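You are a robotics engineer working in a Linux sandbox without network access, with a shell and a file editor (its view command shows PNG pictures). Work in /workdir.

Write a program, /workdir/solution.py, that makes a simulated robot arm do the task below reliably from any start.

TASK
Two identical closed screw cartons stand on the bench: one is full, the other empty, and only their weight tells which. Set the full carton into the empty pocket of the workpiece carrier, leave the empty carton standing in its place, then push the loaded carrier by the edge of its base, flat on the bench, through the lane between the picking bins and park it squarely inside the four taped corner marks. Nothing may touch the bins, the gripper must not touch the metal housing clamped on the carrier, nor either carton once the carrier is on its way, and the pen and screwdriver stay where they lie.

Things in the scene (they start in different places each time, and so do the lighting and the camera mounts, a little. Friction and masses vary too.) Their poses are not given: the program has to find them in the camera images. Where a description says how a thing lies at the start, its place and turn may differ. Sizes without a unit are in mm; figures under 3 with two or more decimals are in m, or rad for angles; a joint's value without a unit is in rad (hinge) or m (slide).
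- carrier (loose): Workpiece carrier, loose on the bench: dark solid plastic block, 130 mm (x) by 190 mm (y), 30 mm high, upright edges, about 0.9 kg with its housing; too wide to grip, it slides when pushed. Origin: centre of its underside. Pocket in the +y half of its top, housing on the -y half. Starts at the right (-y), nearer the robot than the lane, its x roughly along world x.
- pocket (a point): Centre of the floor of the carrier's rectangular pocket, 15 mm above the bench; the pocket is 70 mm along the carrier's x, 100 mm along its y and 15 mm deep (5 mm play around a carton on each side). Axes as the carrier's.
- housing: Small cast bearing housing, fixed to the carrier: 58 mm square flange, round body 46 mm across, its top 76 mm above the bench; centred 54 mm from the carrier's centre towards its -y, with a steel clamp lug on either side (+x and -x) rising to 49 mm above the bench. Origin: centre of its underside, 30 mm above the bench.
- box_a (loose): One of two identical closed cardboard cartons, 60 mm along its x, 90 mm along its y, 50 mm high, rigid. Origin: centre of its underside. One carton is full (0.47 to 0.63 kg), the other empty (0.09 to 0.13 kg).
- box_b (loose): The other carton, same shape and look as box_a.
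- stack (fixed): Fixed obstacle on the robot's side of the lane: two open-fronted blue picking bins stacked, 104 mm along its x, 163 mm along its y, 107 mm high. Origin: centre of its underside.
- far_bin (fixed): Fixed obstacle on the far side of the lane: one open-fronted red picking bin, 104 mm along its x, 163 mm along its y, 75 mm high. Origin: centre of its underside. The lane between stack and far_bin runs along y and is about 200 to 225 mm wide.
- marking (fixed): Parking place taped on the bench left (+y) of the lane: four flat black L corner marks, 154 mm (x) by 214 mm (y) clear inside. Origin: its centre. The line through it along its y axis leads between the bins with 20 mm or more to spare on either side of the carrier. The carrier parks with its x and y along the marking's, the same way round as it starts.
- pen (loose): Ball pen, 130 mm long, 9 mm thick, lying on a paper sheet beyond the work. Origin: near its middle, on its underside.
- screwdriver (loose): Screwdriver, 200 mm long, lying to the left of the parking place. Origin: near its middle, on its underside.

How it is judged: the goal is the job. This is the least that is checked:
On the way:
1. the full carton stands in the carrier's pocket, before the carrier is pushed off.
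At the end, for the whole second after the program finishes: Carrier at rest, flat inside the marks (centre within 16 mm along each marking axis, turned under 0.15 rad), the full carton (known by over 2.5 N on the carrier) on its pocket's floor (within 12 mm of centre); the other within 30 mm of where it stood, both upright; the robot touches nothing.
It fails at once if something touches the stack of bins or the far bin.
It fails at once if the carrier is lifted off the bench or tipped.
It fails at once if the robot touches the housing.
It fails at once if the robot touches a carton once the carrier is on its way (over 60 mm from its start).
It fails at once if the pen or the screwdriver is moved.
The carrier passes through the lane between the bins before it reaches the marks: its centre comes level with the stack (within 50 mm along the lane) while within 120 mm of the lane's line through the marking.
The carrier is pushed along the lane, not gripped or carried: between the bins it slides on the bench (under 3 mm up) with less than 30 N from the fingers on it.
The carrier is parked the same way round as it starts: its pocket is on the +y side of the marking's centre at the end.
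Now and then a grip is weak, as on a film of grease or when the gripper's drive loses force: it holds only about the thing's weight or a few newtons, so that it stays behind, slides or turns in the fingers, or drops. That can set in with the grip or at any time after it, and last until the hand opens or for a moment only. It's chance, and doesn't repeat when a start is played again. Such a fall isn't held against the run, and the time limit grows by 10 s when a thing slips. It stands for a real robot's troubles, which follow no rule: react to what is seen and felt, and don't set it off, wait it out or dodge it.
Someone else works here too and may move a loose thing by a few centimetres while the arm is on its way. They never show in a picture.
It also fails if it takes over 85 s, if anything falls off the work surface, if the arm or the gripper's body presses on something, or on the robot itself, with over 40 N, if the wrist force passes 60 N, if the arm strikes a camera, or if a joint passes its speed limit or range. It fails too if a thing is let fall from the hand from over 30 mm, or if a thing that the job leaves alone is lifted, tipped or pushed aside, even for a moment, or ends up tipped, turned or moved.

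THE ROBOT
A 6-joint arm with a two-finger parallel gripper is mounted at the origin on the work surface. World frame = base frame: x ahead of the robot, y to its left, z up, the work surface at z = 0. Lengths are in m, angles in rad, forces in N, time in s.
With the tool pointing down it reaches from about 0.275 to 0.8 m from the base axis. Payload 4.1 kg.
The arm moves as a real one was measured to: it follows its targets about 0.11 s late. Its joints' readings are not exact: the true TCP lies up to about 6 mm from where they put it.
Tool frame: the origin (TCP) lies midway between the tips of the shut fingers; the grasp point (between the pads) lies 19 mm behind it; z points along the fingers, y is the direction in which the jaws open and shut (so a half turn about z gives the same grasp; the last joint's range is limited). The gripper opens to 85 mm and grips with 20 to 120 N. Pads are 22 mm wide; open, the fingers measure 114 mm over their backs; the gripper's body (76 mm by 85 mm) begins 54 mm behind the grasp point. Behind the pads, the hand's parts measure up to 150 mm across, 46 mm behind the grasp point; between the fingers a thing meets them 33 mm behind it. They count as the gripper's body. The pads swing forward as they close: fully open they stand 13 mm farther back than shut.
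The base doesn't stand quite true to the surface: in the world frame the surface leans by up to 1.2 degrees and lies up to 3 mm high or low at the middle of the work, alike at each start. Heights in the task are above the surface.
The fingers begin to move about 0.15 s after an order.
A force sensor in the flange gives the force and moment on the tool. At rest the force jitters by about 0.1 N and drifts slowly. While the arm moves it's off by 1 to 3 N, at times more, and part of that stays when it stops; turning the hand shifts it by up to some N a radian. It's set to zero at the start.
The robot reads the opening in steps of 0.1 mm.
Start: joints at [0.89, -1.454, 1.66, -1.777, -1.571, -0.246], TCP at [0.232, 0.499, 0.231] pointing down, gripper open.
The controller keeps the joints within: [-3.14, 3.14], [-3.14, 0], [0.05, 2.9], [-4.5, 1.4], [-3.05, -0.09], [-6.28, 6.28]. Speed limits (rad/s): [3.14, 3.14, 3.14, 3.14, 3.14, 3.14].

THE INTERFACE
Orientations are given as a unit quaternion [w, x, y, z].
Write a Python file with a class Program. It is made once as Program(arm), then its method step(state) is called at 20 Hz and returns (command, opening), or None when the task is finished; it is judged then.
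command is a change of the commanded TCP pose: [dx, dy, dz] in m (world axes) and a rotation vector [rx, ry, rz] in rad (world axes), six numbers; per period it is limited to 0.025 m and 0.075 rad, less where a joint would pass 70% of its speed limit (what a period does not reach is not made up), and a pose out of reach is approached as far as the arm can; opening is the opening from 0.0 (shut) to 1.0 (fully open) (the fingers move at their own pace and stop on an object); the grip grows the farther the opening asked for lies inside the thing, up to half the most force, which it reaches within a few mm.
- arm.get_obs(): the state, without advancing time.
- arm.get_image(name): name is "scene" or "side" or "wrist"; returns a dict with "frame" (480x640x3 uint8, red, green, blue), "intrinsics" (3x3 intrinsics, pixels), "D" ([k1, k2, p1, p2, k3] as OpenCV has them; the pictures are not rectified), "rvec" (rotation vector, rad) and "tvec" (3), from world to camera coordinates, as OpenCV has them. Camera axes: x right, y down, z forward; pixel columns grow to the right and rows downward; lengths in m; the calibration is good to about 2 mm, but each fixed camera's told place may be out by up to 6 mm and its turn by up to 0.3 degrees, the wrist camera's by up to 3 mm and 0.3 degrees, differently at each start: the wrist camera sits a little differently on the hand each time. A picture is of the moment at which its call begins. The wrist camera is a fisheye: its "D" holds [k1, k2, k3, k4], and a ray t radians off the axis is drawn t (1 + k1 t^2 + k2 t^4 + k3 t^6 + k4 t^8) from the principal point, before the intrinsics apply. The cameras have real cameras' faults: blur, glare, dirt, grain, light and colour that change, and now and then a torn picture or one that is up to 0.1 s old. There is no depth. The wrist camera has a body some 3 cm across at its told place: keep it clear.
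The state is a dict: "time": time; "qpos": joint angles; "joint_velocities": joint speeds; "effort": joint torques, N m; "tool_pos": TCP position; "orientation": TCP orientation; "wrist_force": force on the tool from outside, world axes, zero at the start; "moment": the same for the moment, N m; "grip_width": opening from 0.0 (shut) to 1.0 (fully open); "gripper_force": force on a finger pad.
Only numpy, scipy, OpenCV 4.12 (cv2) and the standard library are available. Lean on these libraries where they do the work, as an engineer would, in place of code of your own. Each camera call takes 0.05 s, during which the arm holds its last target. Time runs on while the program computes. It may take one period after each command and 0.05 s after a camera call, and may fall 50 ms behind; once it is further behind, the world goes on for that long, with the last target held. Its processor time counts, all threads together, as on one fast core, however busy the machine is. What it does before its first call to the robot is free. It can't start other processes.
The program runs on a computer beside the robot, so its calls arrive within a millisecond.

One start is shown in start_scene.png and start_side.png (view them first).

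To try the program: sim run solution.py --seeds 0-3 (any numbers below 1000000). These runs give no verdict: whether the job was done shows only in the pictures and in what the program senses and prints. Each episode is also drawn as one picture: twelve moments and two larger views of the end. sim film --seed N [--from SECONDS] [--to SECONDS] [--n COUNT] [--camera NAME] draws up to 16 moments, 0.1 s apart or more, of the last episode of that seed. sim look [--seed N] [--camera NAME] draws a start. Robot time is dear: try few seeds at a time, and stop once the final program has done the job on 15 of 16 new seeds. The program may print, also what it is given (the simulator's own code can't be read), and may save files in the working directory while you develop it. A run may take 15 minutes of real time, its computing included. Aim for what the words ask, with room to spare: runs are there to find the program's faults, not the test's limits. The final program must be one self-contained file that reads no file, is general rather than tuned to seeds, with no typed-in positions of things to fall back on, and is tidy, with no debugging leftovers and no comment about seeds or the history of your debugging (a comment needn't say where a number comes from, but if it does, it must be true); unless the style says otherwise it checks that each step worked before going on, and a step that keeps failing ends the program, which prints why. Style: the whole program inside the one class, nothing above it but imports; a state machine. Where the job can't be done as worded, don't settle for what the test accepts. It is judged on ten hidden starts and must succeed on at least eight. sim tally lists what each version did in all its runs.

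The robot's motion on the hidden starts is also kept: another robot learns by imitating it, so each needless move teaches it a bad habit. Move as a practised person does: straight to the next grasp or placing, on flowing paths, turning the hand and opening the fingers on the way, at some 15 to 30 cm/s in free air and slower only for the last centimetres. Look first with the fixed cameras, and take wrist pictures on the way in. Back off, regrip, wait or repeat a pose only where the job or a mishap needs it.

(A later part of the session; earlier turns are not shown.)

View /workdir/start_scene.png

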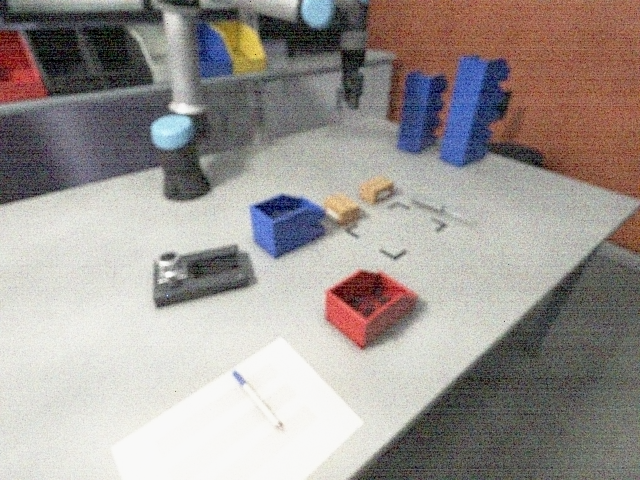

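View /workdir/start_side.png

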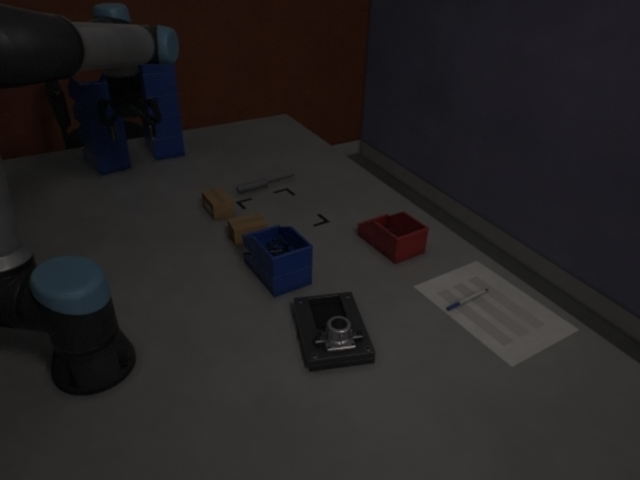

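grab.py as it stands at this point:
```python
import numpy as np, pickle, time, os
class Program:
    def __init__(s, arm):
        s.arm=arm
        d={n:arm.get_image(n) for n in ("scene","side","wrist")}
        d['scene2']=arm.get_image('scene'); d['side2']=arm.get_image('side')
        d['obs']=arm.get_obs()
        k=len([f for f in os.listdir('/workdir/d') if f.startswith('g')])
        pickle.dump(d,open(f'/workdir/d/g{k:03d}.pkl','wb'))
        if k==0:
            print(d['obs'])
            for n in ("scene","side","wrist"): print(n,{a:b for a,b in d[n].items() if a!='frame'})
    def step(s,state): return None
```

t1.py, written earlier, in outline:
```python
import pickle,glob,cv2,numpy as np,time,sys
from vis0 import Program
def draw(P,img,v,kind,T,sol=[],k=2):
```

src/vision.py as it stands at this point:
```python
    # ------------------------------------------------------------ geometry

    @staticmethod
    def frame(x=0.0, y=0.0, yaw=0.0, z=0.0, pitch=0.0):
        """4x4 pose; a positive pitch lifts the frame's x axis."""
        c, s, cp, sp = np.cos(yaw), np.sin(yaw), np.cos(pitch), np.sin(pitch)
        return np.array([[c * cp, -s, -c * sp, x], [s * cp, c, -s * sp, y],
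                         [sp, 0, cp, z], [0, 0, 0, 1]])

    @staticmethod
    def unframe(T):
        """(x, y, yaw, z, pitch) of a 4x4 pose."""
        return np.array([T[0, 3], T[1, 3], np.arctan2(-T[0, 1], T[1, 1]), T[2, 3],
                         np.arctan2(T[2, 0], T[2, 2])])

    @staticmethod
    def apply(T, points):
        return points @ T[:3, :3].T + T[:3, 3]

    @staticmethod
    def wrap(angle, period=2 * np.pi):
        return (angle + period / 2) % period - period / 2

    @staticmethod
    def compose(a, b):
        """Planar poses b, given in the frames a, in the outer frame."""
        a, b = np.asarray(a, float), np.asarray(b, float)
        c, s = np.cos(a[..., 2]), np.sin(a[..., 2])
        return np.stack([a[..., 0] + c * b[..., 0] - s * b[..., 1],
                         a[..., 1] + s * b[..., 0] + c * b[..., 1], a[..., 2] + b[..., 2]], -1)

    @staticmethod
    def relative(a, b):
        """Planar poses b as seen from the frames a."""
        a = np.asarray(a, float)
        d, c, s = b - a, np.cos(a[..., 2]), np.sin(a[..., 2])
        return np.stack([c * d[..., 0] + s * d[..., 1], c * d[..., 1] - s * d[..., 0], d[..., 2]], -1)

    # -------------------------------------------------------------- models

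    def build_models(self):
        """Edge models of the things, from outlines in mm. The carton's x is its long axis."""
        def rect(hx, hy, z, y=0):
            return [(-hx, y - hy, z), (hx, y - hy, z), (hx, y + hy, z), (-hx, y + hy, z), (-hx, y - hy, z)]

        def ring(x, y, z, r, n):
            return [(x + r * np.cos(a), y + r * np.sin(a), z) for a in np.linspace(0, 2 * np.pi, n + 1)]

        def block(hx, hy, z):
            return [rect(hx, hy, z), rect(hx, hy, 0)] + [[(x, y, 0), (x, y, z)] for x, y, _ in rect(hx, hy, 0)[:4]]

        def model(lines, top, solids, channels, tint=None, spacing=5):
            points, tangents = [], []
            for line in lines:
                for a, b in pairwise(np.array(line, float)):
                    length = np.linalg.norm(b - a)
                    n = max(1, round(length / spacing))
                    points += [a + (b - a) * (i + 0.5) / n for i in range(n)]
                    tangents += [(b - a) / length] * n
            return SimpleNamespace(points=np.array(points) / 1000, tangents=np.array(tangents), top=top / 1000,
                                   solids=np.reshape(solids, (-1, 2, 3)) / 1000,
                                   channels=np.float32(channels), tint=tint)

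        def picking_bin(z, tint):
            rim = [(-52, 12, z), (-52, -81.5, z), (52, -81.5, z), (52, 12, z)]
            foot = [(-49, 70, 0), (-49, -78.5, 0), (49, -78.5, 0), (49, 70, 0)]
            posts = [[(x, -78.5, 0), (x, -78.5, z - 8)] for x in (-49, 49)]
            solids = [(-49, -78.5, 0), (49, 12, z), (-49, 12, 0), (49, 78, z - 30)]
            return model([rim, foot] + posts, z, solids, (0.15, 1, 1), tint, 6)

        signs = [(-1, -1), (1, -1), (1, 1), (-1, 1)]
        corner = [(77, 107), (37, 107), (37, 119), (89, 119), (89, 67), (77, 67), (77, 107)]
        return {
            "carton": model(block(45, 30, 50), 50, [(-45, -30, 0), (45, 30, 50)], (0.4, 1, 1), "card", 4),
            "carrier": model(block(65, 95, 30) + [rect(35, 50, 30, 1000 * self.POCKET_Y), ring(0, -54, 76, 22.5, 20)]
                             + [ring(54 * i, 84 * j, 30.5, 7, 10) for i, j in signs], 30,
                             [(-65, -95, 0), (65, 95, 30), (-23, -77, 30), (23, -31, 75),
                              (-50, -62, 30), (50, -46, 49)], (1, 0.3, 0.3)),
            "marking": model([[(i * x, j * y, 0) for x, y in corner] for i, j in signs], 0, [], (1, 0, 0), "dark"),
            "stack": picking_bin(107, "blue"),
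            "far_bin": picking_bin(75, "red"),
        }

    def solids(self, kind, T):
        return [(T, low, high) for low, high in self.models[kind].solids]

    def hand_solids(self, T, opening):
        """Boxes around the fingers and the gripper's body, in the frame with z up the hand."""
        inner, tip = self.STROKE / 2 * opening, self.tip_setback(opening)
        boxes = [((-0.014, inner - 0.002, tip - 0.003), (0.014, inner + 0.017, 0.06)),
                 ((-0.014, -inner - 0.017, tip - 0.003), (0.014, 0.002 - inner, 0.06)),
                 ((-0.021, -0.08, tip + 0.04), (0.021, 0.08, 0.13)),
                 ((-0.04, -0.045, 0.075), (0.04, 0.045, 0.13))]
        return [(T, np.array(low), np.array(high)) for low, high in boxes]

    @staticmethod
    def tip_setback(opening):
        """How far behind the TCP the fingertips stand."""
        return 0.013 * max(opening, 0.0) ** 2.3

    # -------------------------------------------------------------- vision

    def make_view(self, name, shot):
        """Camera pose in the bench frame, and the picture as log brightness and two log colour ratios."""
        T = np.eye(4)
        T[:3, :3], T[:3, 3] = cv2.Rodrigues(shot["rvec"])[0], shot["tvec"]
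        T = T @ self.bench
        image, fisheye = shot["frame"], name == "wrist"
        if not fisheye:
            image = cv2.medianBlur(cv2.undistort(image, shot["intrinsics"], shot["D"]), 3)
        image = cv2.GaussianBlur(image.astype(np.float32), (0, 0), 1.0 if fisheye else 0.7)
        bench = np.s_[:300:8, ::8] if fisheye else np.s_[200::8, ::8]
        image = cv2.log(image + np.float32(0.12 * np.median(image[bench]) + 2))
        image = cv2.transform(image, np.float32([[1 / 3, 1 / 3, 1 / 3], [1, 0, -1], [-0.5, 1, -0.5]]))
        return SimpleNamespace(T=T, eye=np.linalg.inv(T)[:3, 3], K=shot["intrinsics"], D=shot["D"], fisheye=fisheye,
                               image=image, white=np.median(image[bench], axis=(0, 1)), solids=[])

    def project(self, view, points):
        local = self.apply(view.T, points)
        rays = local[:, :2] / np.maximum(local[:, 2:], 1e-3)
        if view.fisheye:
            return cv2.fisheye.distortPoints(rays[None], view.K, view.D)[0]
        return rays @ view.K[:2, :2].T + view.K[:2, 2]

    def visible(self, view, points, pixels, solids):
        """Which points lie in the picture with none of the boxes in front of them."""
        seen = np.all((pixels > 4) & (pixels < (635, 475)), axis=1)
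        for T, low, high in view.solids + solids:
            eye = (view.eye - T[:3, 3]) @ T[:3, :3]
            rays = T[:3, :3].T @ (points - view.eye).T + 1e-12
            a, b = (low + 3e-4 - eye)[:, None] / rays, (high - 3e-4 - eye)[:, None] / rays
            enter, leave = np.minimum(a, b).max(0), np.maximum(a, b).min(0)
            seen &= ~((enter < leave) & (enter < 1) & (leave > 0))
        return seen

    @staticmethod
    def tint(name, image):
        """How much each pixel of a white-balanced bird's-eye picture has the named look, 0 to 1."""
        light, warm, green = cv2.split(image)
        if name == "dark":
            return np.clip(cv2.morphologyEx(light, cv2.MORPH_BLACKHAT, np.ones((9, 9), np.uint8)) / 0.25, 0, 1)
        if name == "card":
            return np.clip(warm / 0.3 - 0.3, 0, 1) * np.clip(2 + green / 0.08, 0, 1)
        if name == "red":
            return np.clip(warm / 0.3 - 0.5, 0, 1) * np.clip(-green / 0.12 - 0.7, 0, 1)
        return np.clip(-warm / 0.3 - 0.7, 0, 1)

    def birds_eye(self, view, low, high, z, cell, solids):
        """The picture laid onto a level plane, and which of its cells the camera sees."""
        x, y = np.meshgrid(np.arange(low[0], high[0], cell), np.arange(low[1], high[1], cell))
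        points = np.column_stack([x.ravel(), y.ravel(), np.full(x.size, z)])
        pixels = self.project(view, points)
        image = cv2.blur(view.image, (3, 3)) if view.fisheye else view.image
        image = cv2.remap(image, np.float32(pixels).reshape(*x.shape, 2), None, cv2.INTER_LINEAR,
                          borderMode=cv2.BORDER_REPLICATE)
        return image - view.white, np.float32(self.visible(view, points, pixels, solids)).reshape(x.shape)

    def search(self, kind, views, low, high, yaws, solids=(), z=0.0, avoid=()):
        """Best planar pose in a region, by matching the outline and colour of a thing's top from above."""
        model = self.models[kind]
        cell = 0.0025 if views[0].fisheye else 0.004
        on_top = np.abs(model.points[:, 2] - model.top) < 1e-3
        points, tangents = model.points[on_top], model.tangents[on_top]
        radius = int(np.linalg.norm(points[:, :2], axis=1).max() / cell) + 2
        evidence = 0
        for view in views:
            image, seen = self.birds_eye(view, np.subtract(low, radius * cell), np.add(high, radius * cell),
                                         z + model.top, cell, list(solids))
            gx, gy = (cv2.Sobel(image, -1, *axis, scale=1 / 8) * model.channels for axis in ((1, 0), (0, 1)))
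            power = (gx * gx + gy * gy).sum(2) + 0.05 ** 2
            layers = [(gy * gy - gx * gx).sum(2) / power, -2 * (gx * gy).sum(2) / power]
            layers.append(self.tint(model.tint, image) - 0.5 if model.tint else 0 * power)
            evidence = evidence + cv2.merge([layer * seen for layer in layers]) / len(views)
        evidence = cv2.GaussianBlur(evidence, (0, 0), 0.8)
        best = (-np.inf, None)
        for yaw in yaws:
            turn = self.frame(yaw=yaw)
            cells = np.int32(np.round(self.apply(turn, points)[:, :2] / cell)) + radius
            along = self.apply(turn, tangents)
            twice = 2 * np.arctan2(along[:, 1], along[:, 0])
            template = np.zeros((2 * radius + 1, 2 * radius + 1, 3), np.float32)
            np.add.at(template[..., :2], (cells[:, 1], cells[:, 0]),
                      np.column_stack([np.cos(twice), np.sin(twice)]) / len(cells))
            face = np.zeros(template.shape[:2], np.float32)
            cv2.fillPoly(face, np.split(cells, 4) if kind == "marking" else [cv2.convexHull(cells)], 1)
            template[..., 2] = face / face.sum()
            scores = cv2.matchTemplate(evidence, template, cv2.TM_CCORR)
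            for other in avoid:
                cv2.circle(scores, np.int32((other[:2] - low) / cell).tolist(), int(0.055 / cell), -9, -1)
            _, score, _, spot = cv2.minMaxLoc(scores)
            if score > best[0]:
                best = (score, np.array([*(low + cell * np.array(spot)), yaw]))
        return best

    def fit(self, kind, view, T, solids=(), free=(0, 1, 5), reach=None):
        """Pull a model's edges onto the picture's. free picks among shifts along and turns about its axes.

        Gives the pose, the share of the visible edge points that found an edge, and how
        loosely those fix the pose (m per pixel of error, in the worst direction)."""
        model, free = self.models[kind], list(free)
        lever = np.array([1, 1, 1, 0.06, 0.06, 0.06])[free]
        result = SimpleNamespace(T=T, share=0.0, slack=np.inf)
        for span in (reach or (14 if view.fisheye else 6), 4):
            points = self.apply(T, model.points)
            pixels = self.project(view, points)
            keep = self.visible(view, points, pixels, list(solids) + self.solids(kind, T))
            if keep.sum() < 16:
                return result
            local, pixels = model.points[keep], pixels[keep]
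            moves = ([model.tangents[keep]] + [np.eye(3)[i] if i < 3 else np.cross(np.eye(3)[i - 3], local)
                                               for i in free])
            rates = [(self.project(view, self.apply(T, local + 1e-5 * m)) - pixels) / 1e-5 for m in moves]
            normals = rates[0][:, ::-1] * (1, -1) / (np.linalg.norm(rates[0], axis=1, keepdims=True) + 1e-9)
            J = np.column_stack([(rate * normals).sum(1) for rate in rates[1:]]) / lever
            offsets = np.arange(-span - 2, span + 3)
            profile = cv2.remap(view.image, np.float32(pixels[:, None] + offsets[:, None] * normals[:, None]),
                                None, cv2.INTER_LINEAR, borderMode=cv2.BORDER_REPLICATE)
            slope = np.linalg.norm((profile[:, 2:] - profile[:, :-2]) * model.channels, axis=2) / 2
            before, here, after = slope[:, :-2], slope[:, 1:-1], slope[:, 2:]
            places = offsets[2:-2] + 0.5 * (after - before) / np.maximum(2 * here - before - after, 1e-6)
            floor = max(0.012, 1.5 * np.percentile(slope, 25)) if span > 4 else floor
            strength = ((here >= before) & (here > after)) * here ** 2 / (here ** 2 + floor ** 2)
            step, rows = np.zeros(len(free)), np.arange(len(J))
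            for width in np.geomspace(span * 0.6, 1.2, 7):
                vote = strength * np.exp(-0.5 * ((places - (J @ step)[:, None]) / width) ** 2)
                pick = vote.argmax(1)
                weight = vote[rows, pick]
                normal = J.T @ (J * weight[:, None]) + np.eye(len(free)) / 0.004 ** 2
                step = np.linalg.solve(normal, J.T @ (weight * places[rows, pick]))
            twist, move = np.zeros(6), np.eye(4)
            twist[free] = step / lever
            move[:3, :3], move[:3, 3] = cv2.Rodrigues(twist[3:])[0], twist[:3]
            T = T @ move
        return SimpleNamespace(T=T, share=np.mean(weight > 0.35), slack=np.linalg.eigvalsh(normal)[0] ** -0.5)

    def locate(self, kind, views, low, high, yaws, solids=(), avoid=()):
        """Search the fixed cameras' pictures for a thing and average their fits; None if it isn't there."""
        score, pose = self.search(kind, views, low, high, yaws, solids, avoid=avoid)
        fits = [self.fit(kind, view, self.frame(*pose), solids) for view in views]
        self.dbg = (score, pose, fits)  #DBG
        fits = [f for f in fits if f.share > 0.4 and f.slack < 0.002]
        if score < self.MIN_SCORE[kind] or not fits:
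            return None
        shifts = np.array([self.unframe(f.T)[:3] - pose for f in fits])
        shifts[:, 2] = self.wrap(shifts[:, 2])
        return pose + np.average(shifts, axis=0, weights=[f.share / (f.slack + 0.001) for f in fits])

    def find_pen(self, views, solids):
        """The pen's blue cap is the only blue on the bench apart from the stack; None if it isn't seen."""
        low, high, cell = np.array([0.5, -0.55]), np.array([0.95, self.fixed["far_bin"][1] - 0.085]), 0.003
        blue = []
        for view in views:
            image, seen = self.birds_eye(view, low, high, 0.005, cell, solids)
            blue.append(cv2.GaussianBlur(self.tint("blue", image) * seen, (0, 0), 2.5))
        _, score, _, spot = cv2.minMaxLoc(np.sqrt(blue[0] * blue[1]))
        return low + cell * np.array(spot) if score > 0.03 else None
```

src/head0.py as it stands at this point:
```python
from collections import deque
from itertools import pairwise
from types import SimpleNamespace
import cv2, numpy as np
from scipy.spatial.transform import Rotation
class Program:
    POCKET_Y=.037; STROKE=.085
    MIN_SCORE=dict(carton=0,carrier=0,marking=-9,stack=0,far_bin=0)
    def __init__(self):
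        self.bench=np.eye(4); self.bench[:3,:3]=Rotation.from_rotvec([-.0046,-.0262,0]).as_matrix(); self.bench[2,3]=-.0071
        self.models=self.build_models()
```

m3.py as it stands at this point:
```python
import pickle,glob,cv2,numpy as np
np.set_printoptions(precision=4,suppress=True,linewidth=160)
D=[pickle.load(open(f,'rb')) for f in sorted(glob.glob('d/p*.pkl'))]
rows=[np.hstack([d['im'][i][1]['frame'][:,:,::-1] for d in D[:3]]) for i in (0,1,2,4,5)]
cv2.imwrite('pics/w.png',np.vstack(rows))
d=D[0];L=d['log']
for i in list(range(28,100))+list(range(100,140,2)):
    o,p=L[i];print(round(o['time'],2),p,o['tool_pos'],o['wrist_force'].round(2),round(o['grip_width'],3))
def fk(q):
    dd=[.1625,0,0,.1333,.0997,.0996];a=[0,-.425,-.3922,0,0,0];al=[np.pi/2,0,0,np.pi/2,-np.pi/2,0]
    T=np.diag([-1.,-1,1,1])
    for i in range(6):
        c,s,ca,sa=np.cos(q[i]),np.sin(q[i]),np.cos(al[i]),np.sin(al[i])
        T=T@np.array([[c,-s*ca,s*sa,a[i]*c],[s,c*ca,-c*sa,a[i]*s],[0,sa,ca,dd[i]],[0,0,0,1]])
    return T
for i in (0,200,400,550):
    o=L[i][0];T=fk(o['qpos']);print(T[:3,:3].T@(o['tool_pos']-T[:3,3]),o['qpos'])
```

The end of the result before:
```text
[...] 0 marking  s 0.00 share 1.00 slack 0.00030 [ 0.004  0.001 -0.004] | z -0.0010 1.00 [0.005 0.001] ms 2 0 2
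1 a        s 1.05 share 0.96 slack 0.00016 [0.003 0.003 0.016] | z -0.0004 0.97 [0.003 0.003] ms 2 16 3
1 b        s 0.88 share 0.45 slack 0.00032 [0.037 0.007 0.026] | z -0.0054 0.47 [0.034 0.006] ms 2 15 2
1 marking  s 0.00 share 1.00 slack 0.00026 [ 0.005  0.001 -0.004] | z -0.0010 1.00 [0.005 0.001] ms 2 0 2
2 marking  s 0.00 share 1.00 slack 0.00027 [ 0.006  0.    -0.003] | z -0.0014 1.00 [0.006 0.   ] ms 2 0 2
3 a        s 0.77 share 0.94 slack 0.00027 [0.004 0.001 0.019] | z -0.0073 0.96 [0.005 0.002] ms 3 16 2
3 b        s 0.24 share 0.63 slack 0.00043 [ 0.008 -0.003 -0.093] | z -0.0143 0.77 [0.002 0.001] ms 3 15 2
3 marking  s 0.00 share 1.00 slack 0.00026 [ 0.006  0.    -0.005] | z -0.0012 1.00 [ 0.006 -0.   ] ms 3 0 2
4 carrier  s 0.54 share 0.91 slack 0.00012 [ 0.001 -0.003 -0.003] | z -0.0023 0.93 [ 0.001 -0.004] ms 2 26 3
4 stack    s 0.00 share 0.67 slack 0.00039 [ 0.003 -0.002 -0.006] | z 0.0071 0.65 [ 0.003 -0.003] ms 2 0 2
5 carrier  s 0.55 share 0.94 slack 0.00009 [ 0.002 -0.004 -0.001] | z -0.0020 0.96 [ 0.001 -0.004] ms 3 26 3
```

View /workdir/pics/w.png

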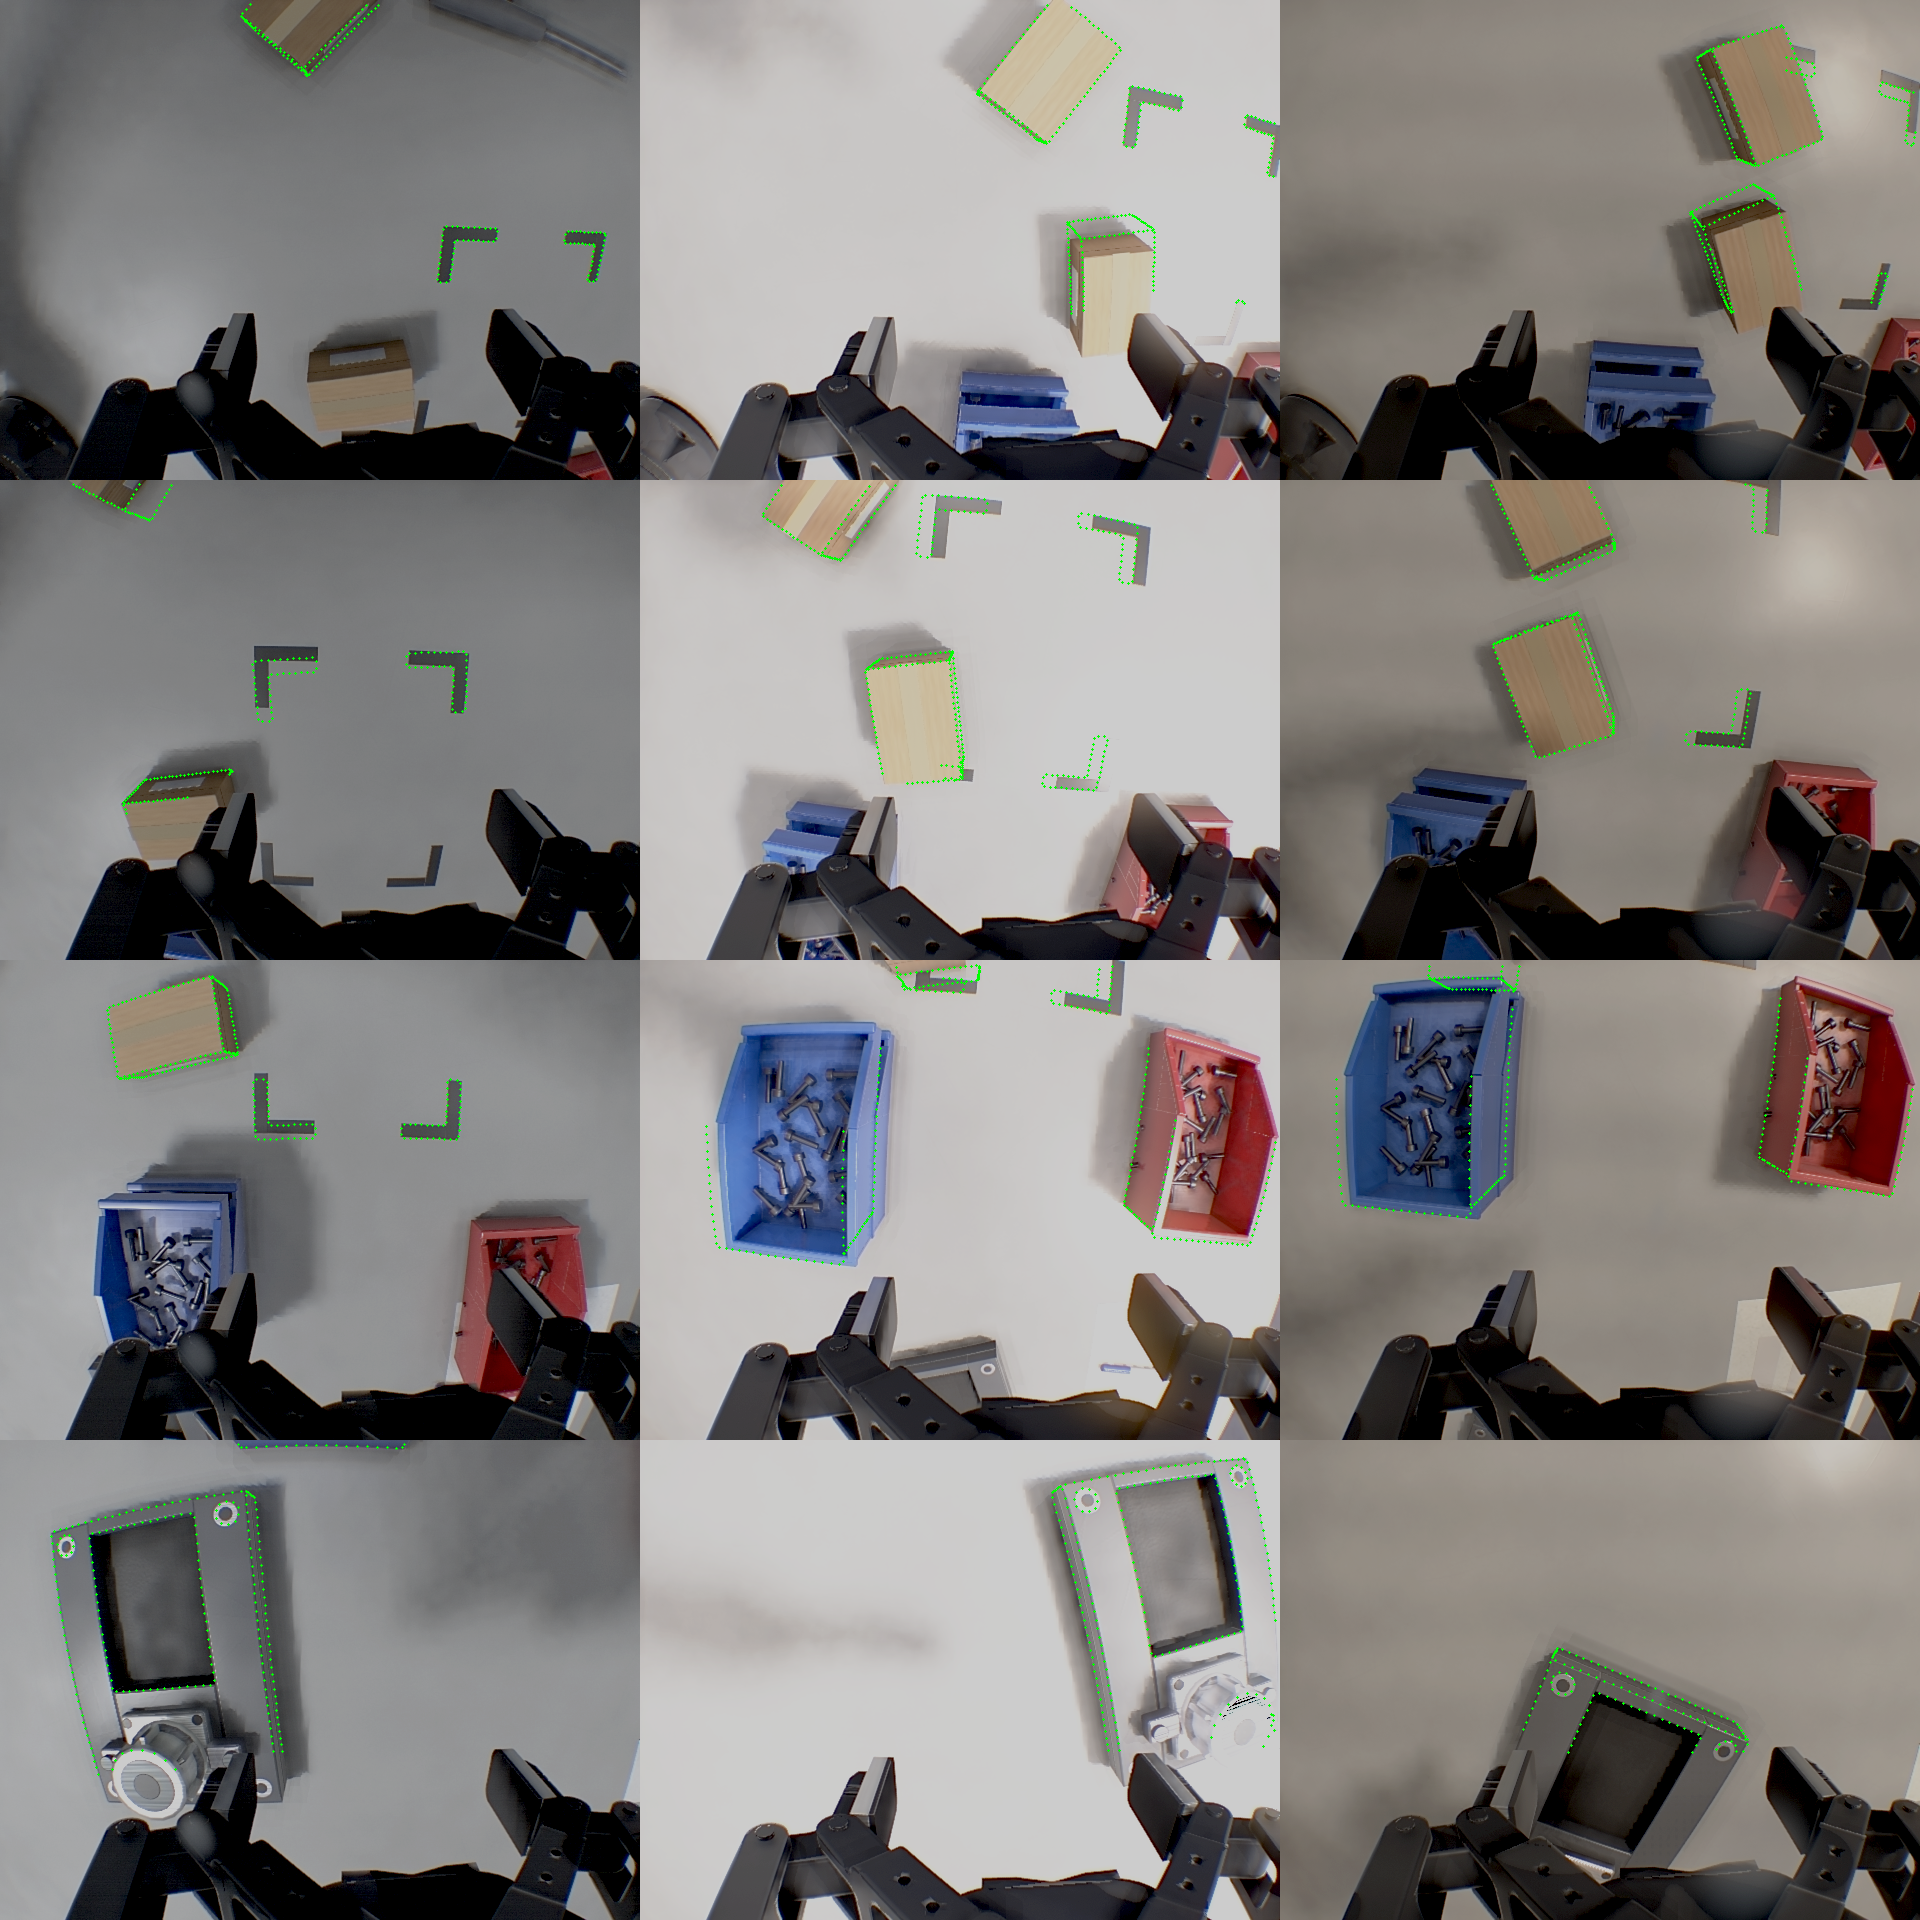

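```bash
cd /workdir; cat > grab.py <<'E'
import pickle, uuid
class Program:
    def __init__(s, arm):
        d={n:arm.get_image(n) for n in ("scene","side")}
        pickle.dump(d,open(f'/workdir/d/gx{uuid.uuid4().hex[:4]}.pkl','wb'))
    def step(s,state): return None
E
sim run grab.py --seeds 30-65 | grep -c ran
python3 - <<'E'
s=open('src/vision.py').read()
s=s.replace('''        T = T @ self.bench
        image, fisheye = shot["frame"], name == "wrist"
''','''        image, fisheye = shot["frame"], name == "wrist"
        T = T @ (self.bench if fisheye else self.plane(*self.BENCH_SEEN))
''')
s=s.replace('''    @staticmethod
    def apply(''','''    @staticmethod
    def plane(slope_x, slope_y, height):
        """4x4 pose of a frame lying in the plane z = slope_x x + slope_y y + height."""
        T = np.eye(4)
        T[:3, :3], T[2, 3] = Rotation.from_rotvec([slope_y, -slope_x, 0]).as_matrix(), height
        return T

    @staticmethod
    def apply(''')
a=s.index('        boxes = [((-0.014');b=s.index('        return [(T, np.array(low)')
s=s[:a]+'''        boxes = [((-0.013, inner - 0.002, tip - 0.003), (0.013, inner + 0.016, 0.065)),
                 ((-0.013, -inner - 0.016, tip - 0.003), (0.013, 0.002 - inner, 0.065)),
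                 ((-0.021, inner - 0.008, tip + 0.045), (0.021, 0.085, 0.13)),
                 ((-0.021, -0.085, tip + 0.045), (0.021, 0.008 - inner, 0.13)),
                 ((-0.023, -0.05, 0.075), (0.023, 0.05, 0.13))]
'''+s[b:]
open('src/vision.py','w').write(s)
s=open('src/head0.py').read().replace('STROKE=.085','STROKE=.085; BENCH_SEEN=(.021,-.004,-.010)')
open('src/head0.py','w').write(s)
E
cat src/head0.py src/vision.py > vis0.py
cat > t3.py <<'E'
from t1 import *
D=[pickle.load(open(f,'rb')) for f in sorted(glob.glob('d/g*.pkl'))]+[pickle.load(open(f,'rb'))['fixed'] for f in sorted(glob.glob('d/p*.pkl'))]
def gap(a,ha,b,hb):
    r=P.relative(a,b);q=P.relative(b,a);c,s=abs(np.cos(r[2])),abs(np.sin(r[2]))
    return max(abs(r[0])-ha[0]-c*hb[0]-s*hb[1],abs(r[1])-ha[1]-s*hb[0]-c*hb[1],abs(q[0])-hb[0]-c*ha[0]-s*ha[1],abs(q[1])-hb[1]-s*ha[0]-c*ha[1])
L=[];ims=[]
orig=P.locate;log=[]
def loc(*a,**k):
    r=orig(*a,**k);log.append((P.dbg[0],min(f.share for f in P.dbg[2])));return r
P.locate=loc
for i,d in enumerate(D):
    V=[P.make_view(n,d[n]) for n in('scene','side')];log.clear()
    o,sol=scan(P,V,False);L.append(o);m=o['marking'];B=(.052,.0815)
    print(i,'car',P.relative(o['stack'],o['carrier']),'gap %3.0f'%(1e3*min(gap(o['carrier'],(.065,.095),o[k],B) for k in('stack','far_bin'))),
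     'knuck',[int(1e3*gap(o[k],(.02,.075),o['stack'],B)) for k in 'ab'],'park',[int(1e3*gap(o[k],(.045,.03),P.compose(m,(0,-.1,0)),(.065,.195))) for k in 'ab'],
     'fing',int(1e3*min(gap(o['a'],(.012,.057),o['b'],(.045,.03)),gap(o['b'],(.012,.057),o['a'],(.045,.03)))),
     'lane',[int(1e3*P.relative(m,o[k])[0]) for k in('stack','far_bin')],int(1e3*P.relative(m,o['stack'])[1]),'pen',None if o['pen'] is None else int(1e3*P.relative(m,[*o['pen'],0])[0]),np.round(np.array(log)[:,0],2),np.round(np.array(log)[:,1],1))
    row=[]
    for v,n in zip(V,('scene','side')):
        img=d[n]['frame'][:,:,::-1];img=np.uint8(np.clip(img*(140/np.median(img[200:])),0,255));img=cv2.resize(img,None,fx=1.6,fy=1.6)
        c=P.project(v,np.array([[*(o['a'][:2]+o['b'][:2])/2*.6+.4*m[:2],.02]]))[0]*1.6
        for k,q in o.items():
            if k in('a','b','marking'): draw(P,img,v,'carton' if k in 'ab' else k,P.frame(*q),sol,1.6)
        row.append(cv2.getRectSubPix(img,(240,150),tuple(c)))
    ims.append(np.hstack(row))
pickle.dump(L,open('d/layouts.pk','wb'))
cv2.imwrite('pics/w.png',np.vstack([np.hstack(ims[j*4:j*4+4]) for j in range(13)]))
E
OMP_NUM_THREADS=1 python3 t3.py
```

View /workdir/pics/w.png

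```text
36
0 car [ 0.17  -0.232  0.255] gap  67 knuck [167, 305] park [-44, 140] fing 96 lane [-145, 172] -249 pen 161 [0.85 0.96 0.5  0.63 0.35 0.34] [0.8 0.8 0.8 0.8 0.8 0.9]
1 car [-0.013 -0.296  0.055] gap 116 knuck [121, 216] park [126, 13] fing 67 lane [-151, 153] -221 pen 90 [0.75 0.96 0.5  0.58 0.56 0.4 ] [0.7 0.8 0.8 0.9 0.8 1. ]
2 car [-0.058 -0.275 -0.153] gap  97 knuck [321, 211] park [105, 70] fing 62 lane [-151, 159] -219 pen 89 [0.62 0.77 0.46 0.5  0.45 0.41] [0.7 0.8 0.8 0.7 0.9 1. ]
3 car [ 0.017 -0.278 -0.19 ] gap  91 knuck [113, 22] park [154, 49] fing 23 lane [-144, 178] -264 pen 180 [0.82 0.64 0.4  0.45 0.45 0.24] [0.8 0.8 0.7 0.6 0.9 0.8]
4 car [ 0.125 -0.202  0.362] gap  44 knuck [153, 298] park [35, 128] fing 57 lane [-154, 165] -243 pen 107 [0.99 1.04 0.52 0.64 0.6  0.63] [0.8 0.8 0.8 0.7 0.8 1. ]
5 car [ 0.098 -0.293  0.534] gap 110 knuck [9, 133] park [80, 22] fing 22 lane [-144, 163] -262 pen 171 [0.81 0.82 0.52 0.29 0.26 0.23] [0.7 0.8 0.8 0.5 0.4 0.9]
6 car [-0.009 -0.361  0.072] gap 180 knuck [165, 264] park [127, 47] fing 82 lane [-159, 168] -221 pen 152 [0.88 0.96 0.48 0.6  0.6  0.55] [0.7 0.8 0.8 0.8 0.8 1. ]
7 car [ 0.068 -0.483 -0.302] gap 292 knuck [166, -18] park [-13, -56] fing 86 lane [-152, 160] -241 pen None [0.93 0.88 0.46 0.51 0.39 0.27] [0.8 0.8 0.7 0.7 0.8 0.9]
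8 car [ 0.062 -0.219 -0.136] gap  34 knuck [-7, 105] park [61, -13] fing 32 lane [-146, 176] -238 pen 98 [0.67 0.75 0.36 0.46 0.45 0.3 ] [0.7 0.8 0.8 0.6 0.7 0.9]
9 car [-0.01  -0.288 -0.085] gap 108 knuck [95, 281] park [78, 106] fing 87 lane [-149, 167] -261 pen 146 [0.82 0.71 0.49 0.41 0.27 0.44] [0.8 0.8 0.8 0.8 0.8 1. ]
10 car [-0.048 -0.343 -0.038] gap 166 knuck [66, 231] park [-29, 101] fing 91 lane [-141, 177] -242 pen 154 [0.72 0.65 0.51 0.47 0.46 0.38] [0.7 0.8 0.8 0.7 0.8 0.9]
11 car [ 0.04  -0.3   -0.193] gap 113 knuck [220, 81] park [50, 133] fing 35 lane [-155, 154] -244 pen 152 [1.01 0.89 0.43 0.59 0.55 0.33] [0.8 0.7 0.7 0.9 0.9 1. ]
12 car [ 0.064 -0.272 -0.355] gap  79 knuck [303, 115] park [74, 40] fing 71 lane [-163, 157] -228 pen None [0.84 0.38 0.39 0.24 0.15 0.46] [0.8 0.7 0.9 0.9 1.  1. ]
13 car [ 0.121 -0.195  0.361] gap  36 knuck [56, 230] park [15, 90] fing 129 lane [-155, 162] -258 pen 150 [1.09 0.96 0.54 0.74 0.68 0.66] [0.8 0.7 0.8 0.7 0.8 1. ]
14 car [ 0.013 -0.219  0.253] gap  29 knuck [5, 214] park [4, 80] fing 95 lane [-144, 182] -225 pen 140 [0.97 0.71 0.49 0.53 0.49 0.47] [0.8 0.7 0.7 0.9 0.8 1. ]
15 car [ 0.101 -0.27  -0.594] gap  81 knuck [74, 290] park [38, 137] fing 191 lane [-156, 160] -236 pen 136 [0.85 0.65 0.37 0.61 0.56 0.21] [0.8 0.8 0.9 0.7 0.9 1. ]
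16 car [ 0.134 -0.431 -0.223] gap 239 knuck [262, 66] park [47, 63] fing 139 lane [-156, 165] -235 pen None [0.78 0.48 0.48 0.52 0.47 0.2 ] [0.6 0.8 0.8 0.8 0.7 0.8]
17 car [ 0.013 -0.238  0.373] gap  44 knuck [170, -6] park [22, 38] fing 37 lane [-150, 163] -249 pen None [0.89 0.84 0.41 0.54 0.5  0.25] [0.7 0.7 0.7 0.8 0.7 1. ]
18 car [ 0.085 -0.294  0.075] gap 119 knuck [-7, 109] park [-50, -62] fing 6 lane [-139, 176] -246 pen None [0.33 0.18 0.4  0.42 0.38 0.31] [0.6 0.7 0.8 0.8 0.9 1. ]
19 car [ 0.097 -0.315 -0.137] gap 116 knuck [18, 179] park [-22, 131] fing 114 lane [-148, 160] -257 pen 89 [0.74 0.71 0.39 0.43 0.31 0.41] [0.8 0.8 0.8 0.8 0.9 1. ]
20 car [ 0.031 -0.223  0.229] gap  38 knuck [144, 372] park [-49, 156] fing 153 lane [-145, 179] -237 pen 138 [0.81 0.93 0.53 0.6  0.48 0.51] [0.7 0.8 0.8 0.9 0.9 1. ]
21 car [-0.089 -0.36  -0.522] gap 165 knuck [51, 73] park [-58, 85] fing 84 lane [-149, 169] -229 pen 174 [0.7  0.93 0.41 0.61 0.57 0.26] [0.7 0.7 0.8 0.7 0.7 0.9]
22 car [-0.037 -0.287  0.162] gap 101 knuck [75, 165] park [-68, 49] fing 80 lane [-149, 161] -231 pen 95 [0.8  0.86 0.52 0.59 0.54 0.47] [0.7 0.8 0.7 0.9 0.9 1. ]
23 car [-0.045 -0.251 -0.028] gap  75 knuck [201, 185] park [86, 198] fing 11 lane [-147, 173] -255 pen 144 [0.95 0.87 0.44 0.53 0.53 0.32] [0.8 0.8 0.8 0.9 0.9 1. ]
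24 car [ 0.114 -0.505 -0.45 ] gap 309 knuck [72, 61] park [133, -55] fing 63 lane [-154, 156] -255 pen 116 [0.89 0.99 0.48 0.61 0.61 0.29] [0.6 0.8 0.8 0.6 0.8 1. ]
25 car [ 0.145 -0.205  0.412] gap  55 knuck [112, 305] park [88, 110] fing 144 lane [-156, 169] -225 pen 148 [0.86 0.9  0.52 0.68 0.64 0.63] [0.7 0.8 0.8 0.9 0.8 1. ]
26 car [ 0.111 -0.215  0.282] gap  50 knuck [19, 352] park [12, 144] fing 202 lane [-150, 165] -233 pen 119 [0.87 0.93 0.42 0.65 0.33 0.28] [0.7 0.6 0.8 0.7 0.8 0.9]
27 car [ 0.121 -0.181 -0.509] gap  44 knuck [61, 240] park [22, 15] fing 126 lane [-152, 157] -244 pen 85 [0.48 0.68 0.44 0.4  0.2  0.21] [0.8 0.8 0.9 0.8 0.9 0.9]
28 car [-0.034 -0.411 -0.034] gap 234 knuck [83, 178] park [39, 66] fing 3 lane [-150, 173] -220 pen 117 [0.81 0.83 0.48 0.38 0.38 0.36] [0.8 0.8 0.8 0.9 0.9 1. ]
29 car [ 0.12  -0.252  0.332] gap  88 knuck [168, 230] park [-1, 153] fing 51 lane [-150, 159] -256 pen 131 [1.04 0.83 0.41 0.66 0.65 0.38] [0.9 0.8 0.8 0.8 0.7 0.9]
30 car [ 0.081 -0.343 -0.077] gap 162 knuck [-2, 180] park [-15, 75] fing 93 lane [-158, 153] -235 pen -109 [0.94 0.95 0.42 0.52 0.51 0.29] [0.8 0.8 0.8 0.7 0.8 1. ]
31 car [-0.007 -0.228 -0.09 ] gap  47 knuck [46, 279] park [58, 107] fing 124 lane [-152, 166] -225 pen 94 [0.78 0.84 0.41 0.49 0.42 0.39] [0.7 0.8 0.8 0.9 0.7 1. ]
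32 car [ 0.027 -0.264  0.421] gap  70 knuck [37, 165] park [58, 5] fing 39 lane [-154, 162] -245 pen 94 [0.8  0.86 0.47 0.56 0.51 0.31] [0.6 0.9 0.7 0.8 0.7 0.9]
33 car [ 0.014 -0.374 -0.084] gap 193 knuck [100, 224] park [-37, 81] fing 73 lane [-149, 169] -259 pen 164 [1.03 0.95 0.5  0.71 0.64 0.52] [0.8 0.7 0.8 0.7 0.8 1. ]
34 car [ 0.103 -0.352  0.362] gap 176 knuck [53, 212] park [32, -33] fing 78 lane [-148, 175] -259 pen None [0.41 0.42 0.38 0.5  0.35 0.37] [0.7 0.7 0.8 0.8 0.9 1. ]
35 car [-0.072 -0.267  0.16 ] gap  81 knuck [108, 355] park [11, 90] fing 98 lane [-159, 158] -244 pen 100 [0.9  0.59 0.49 0.61 0.45 0.46] [0.8 0.8 0.8 0.8 0.8 1. ]
36 car [-0.091 -0.29  -0.34 ] gap 114 knuck [185, 197] park [-48, 84] fing 44 lane [-151, 159] -262 pen None [0.75 0.87 0.44 0.67 0.56 0.4 ] [0.9 0.8 0.8 0.8 0.7 0.9]
37 car [ 0.086 -0.477  0.292] gap 293 knuck [11, 67] park [-72, 44] fing 44 lane [-150, 165] -237 pen 151 [0.53 0.58 0.46 0.39 0.34 0.33] [0.5 0.8 0.8 0.9 0.8 0.8]
38 car [-0.027 -0.233  0.186] gap  47 knuck [132, 190] park [-87, 118] fing 136 lane [-158, 148] -255 pen 167 [0.83 0.89 0.45 0.43 0.38 0.46] [0.8 0.7 0.7 0.8 0.8 1. ]
39 car [-0.014 -0.265 -0.311] gap  74 knuck [53, 240] park [2, 48] fing 123 lane [-154, 168] -242 pen 128 [0.86 0.87 0.47 0.52 0.39 0.58] [0.7 0.7 0.9 0.7 0.7 1. ]
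40 car [ 0.053 -0.329  0.181] gap 148 knuck [129, -16] park [33, -36] fing 51 lane [-155, 162] -231 pen None [0.36 0.39 0.44 0.3  0.24 0.32] [0.6 0.7 0.8 0.9 0.9 1. ]
41 car [-0.01  -0.216 -0.228] gap  27 knuck [293, 211] park [131, 9] fing 29 lane [-149, 171] -234 pen 164 [0.72 0.83 0.4  0.49 0.49 0.31] [0.5 0.7 0.8 0.8 0.9 0.9]
42 car [ 0.147 -0.068 -0.133] gap  28 knuck [94, 378] park [-20, 178] fing 196 lane [-148, 170] -227 pen 149 [1.05 1.   0.48 0.69 0.54 0.58] [0.8 0.8 0.8 0.9 0.9 1. ]
43 car [-0.094 -0.425 -0.698] gap 229 knuck [85, 161] park [159, 15] fing 74 lane [-154, 159] -219 pen 124 [0.68 0.84 0.42 0.36 0.33 0.29] [0.6 0.8 0.7 0.8 0.8 1. ]
44 car [ 0.018 -0.252  0.05 ] gap  74 knuck [187, 272] park [-30, 89] fing 35 lane [-152, 172] -250 pen 82 [0.68 0.96 0.52 0.65 0.58 0.4 ] [0.6 0.6 0.8 0.8 0.8 0.9]
45 car [-0.134 -0.383 -0.117] gap 214 knuck [51, 180] park [102, 21] fing 71 lane [-157, 167] -242 pen 61 [0.97 1.02 0.49 0.7  0.61 0.45] [0.9 0.8 0.8 0.7 0.9 1. ]
46 car [ 0.095 -0.381 -0.041] gap 202 knuck [55, 254] park [-31, 58] fing 103 lane [-158, 164] -238 pen 189 [0.86 0.94 0.42 0.46 0.43 0.16] [0.7 0.8 0.6 0.9 0.8 0.8]
47 car [-0.057 -0.243 -0.583] gap  47 knuck [105, 313] park [-43, 73] fing 72 lane [-148, 178] -241 pen None [0.85 0.44 0.38 0.52 0.49 0.32] [0.9 0.9 0.7 0.8 0.7 0.8]
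48 car [-0.074 -0.228  0.096] gap  46 knuck [51, 387] park [38, 201] fing 217 lane [-150, 164] -239 pen 115 [0.98 1.02 0.54 0.63 0.49 0.68] [0.8 0.7 0.8 0.8 0.9 1. ]
49 car [ 0.142 -0.314  0.371] gap 154 knuck [215, 66] park [62, -19] fing 90 lane [-152, 168] -241 pen None [0.94 0.78 0.49 0.47 0.42 0.41] [0.7 0.7 0.8 0.7 0.8 1. ]
50 car [ 0.038 -0.479 -0.319] gap 287 knuck [48, 182] park [-30, -17] fing 73 lane [-159, 161] -247 pen None [0.79 0.55 0.4  0.42 0.39 0.17] [0.9 0.8 0.8 0.9 0.9 0.9]
51 car [-0.091 -0.258 -0.01 ] gap  82 knuck [129, 166] park [-53, 167] fing 119 lane [-139, 173] -247 pen 143 [0.99 0.93 0.48 0.61 0.56 0.5 ] [0.7 0.8 0.8 0.9 0.8 1. ]
```

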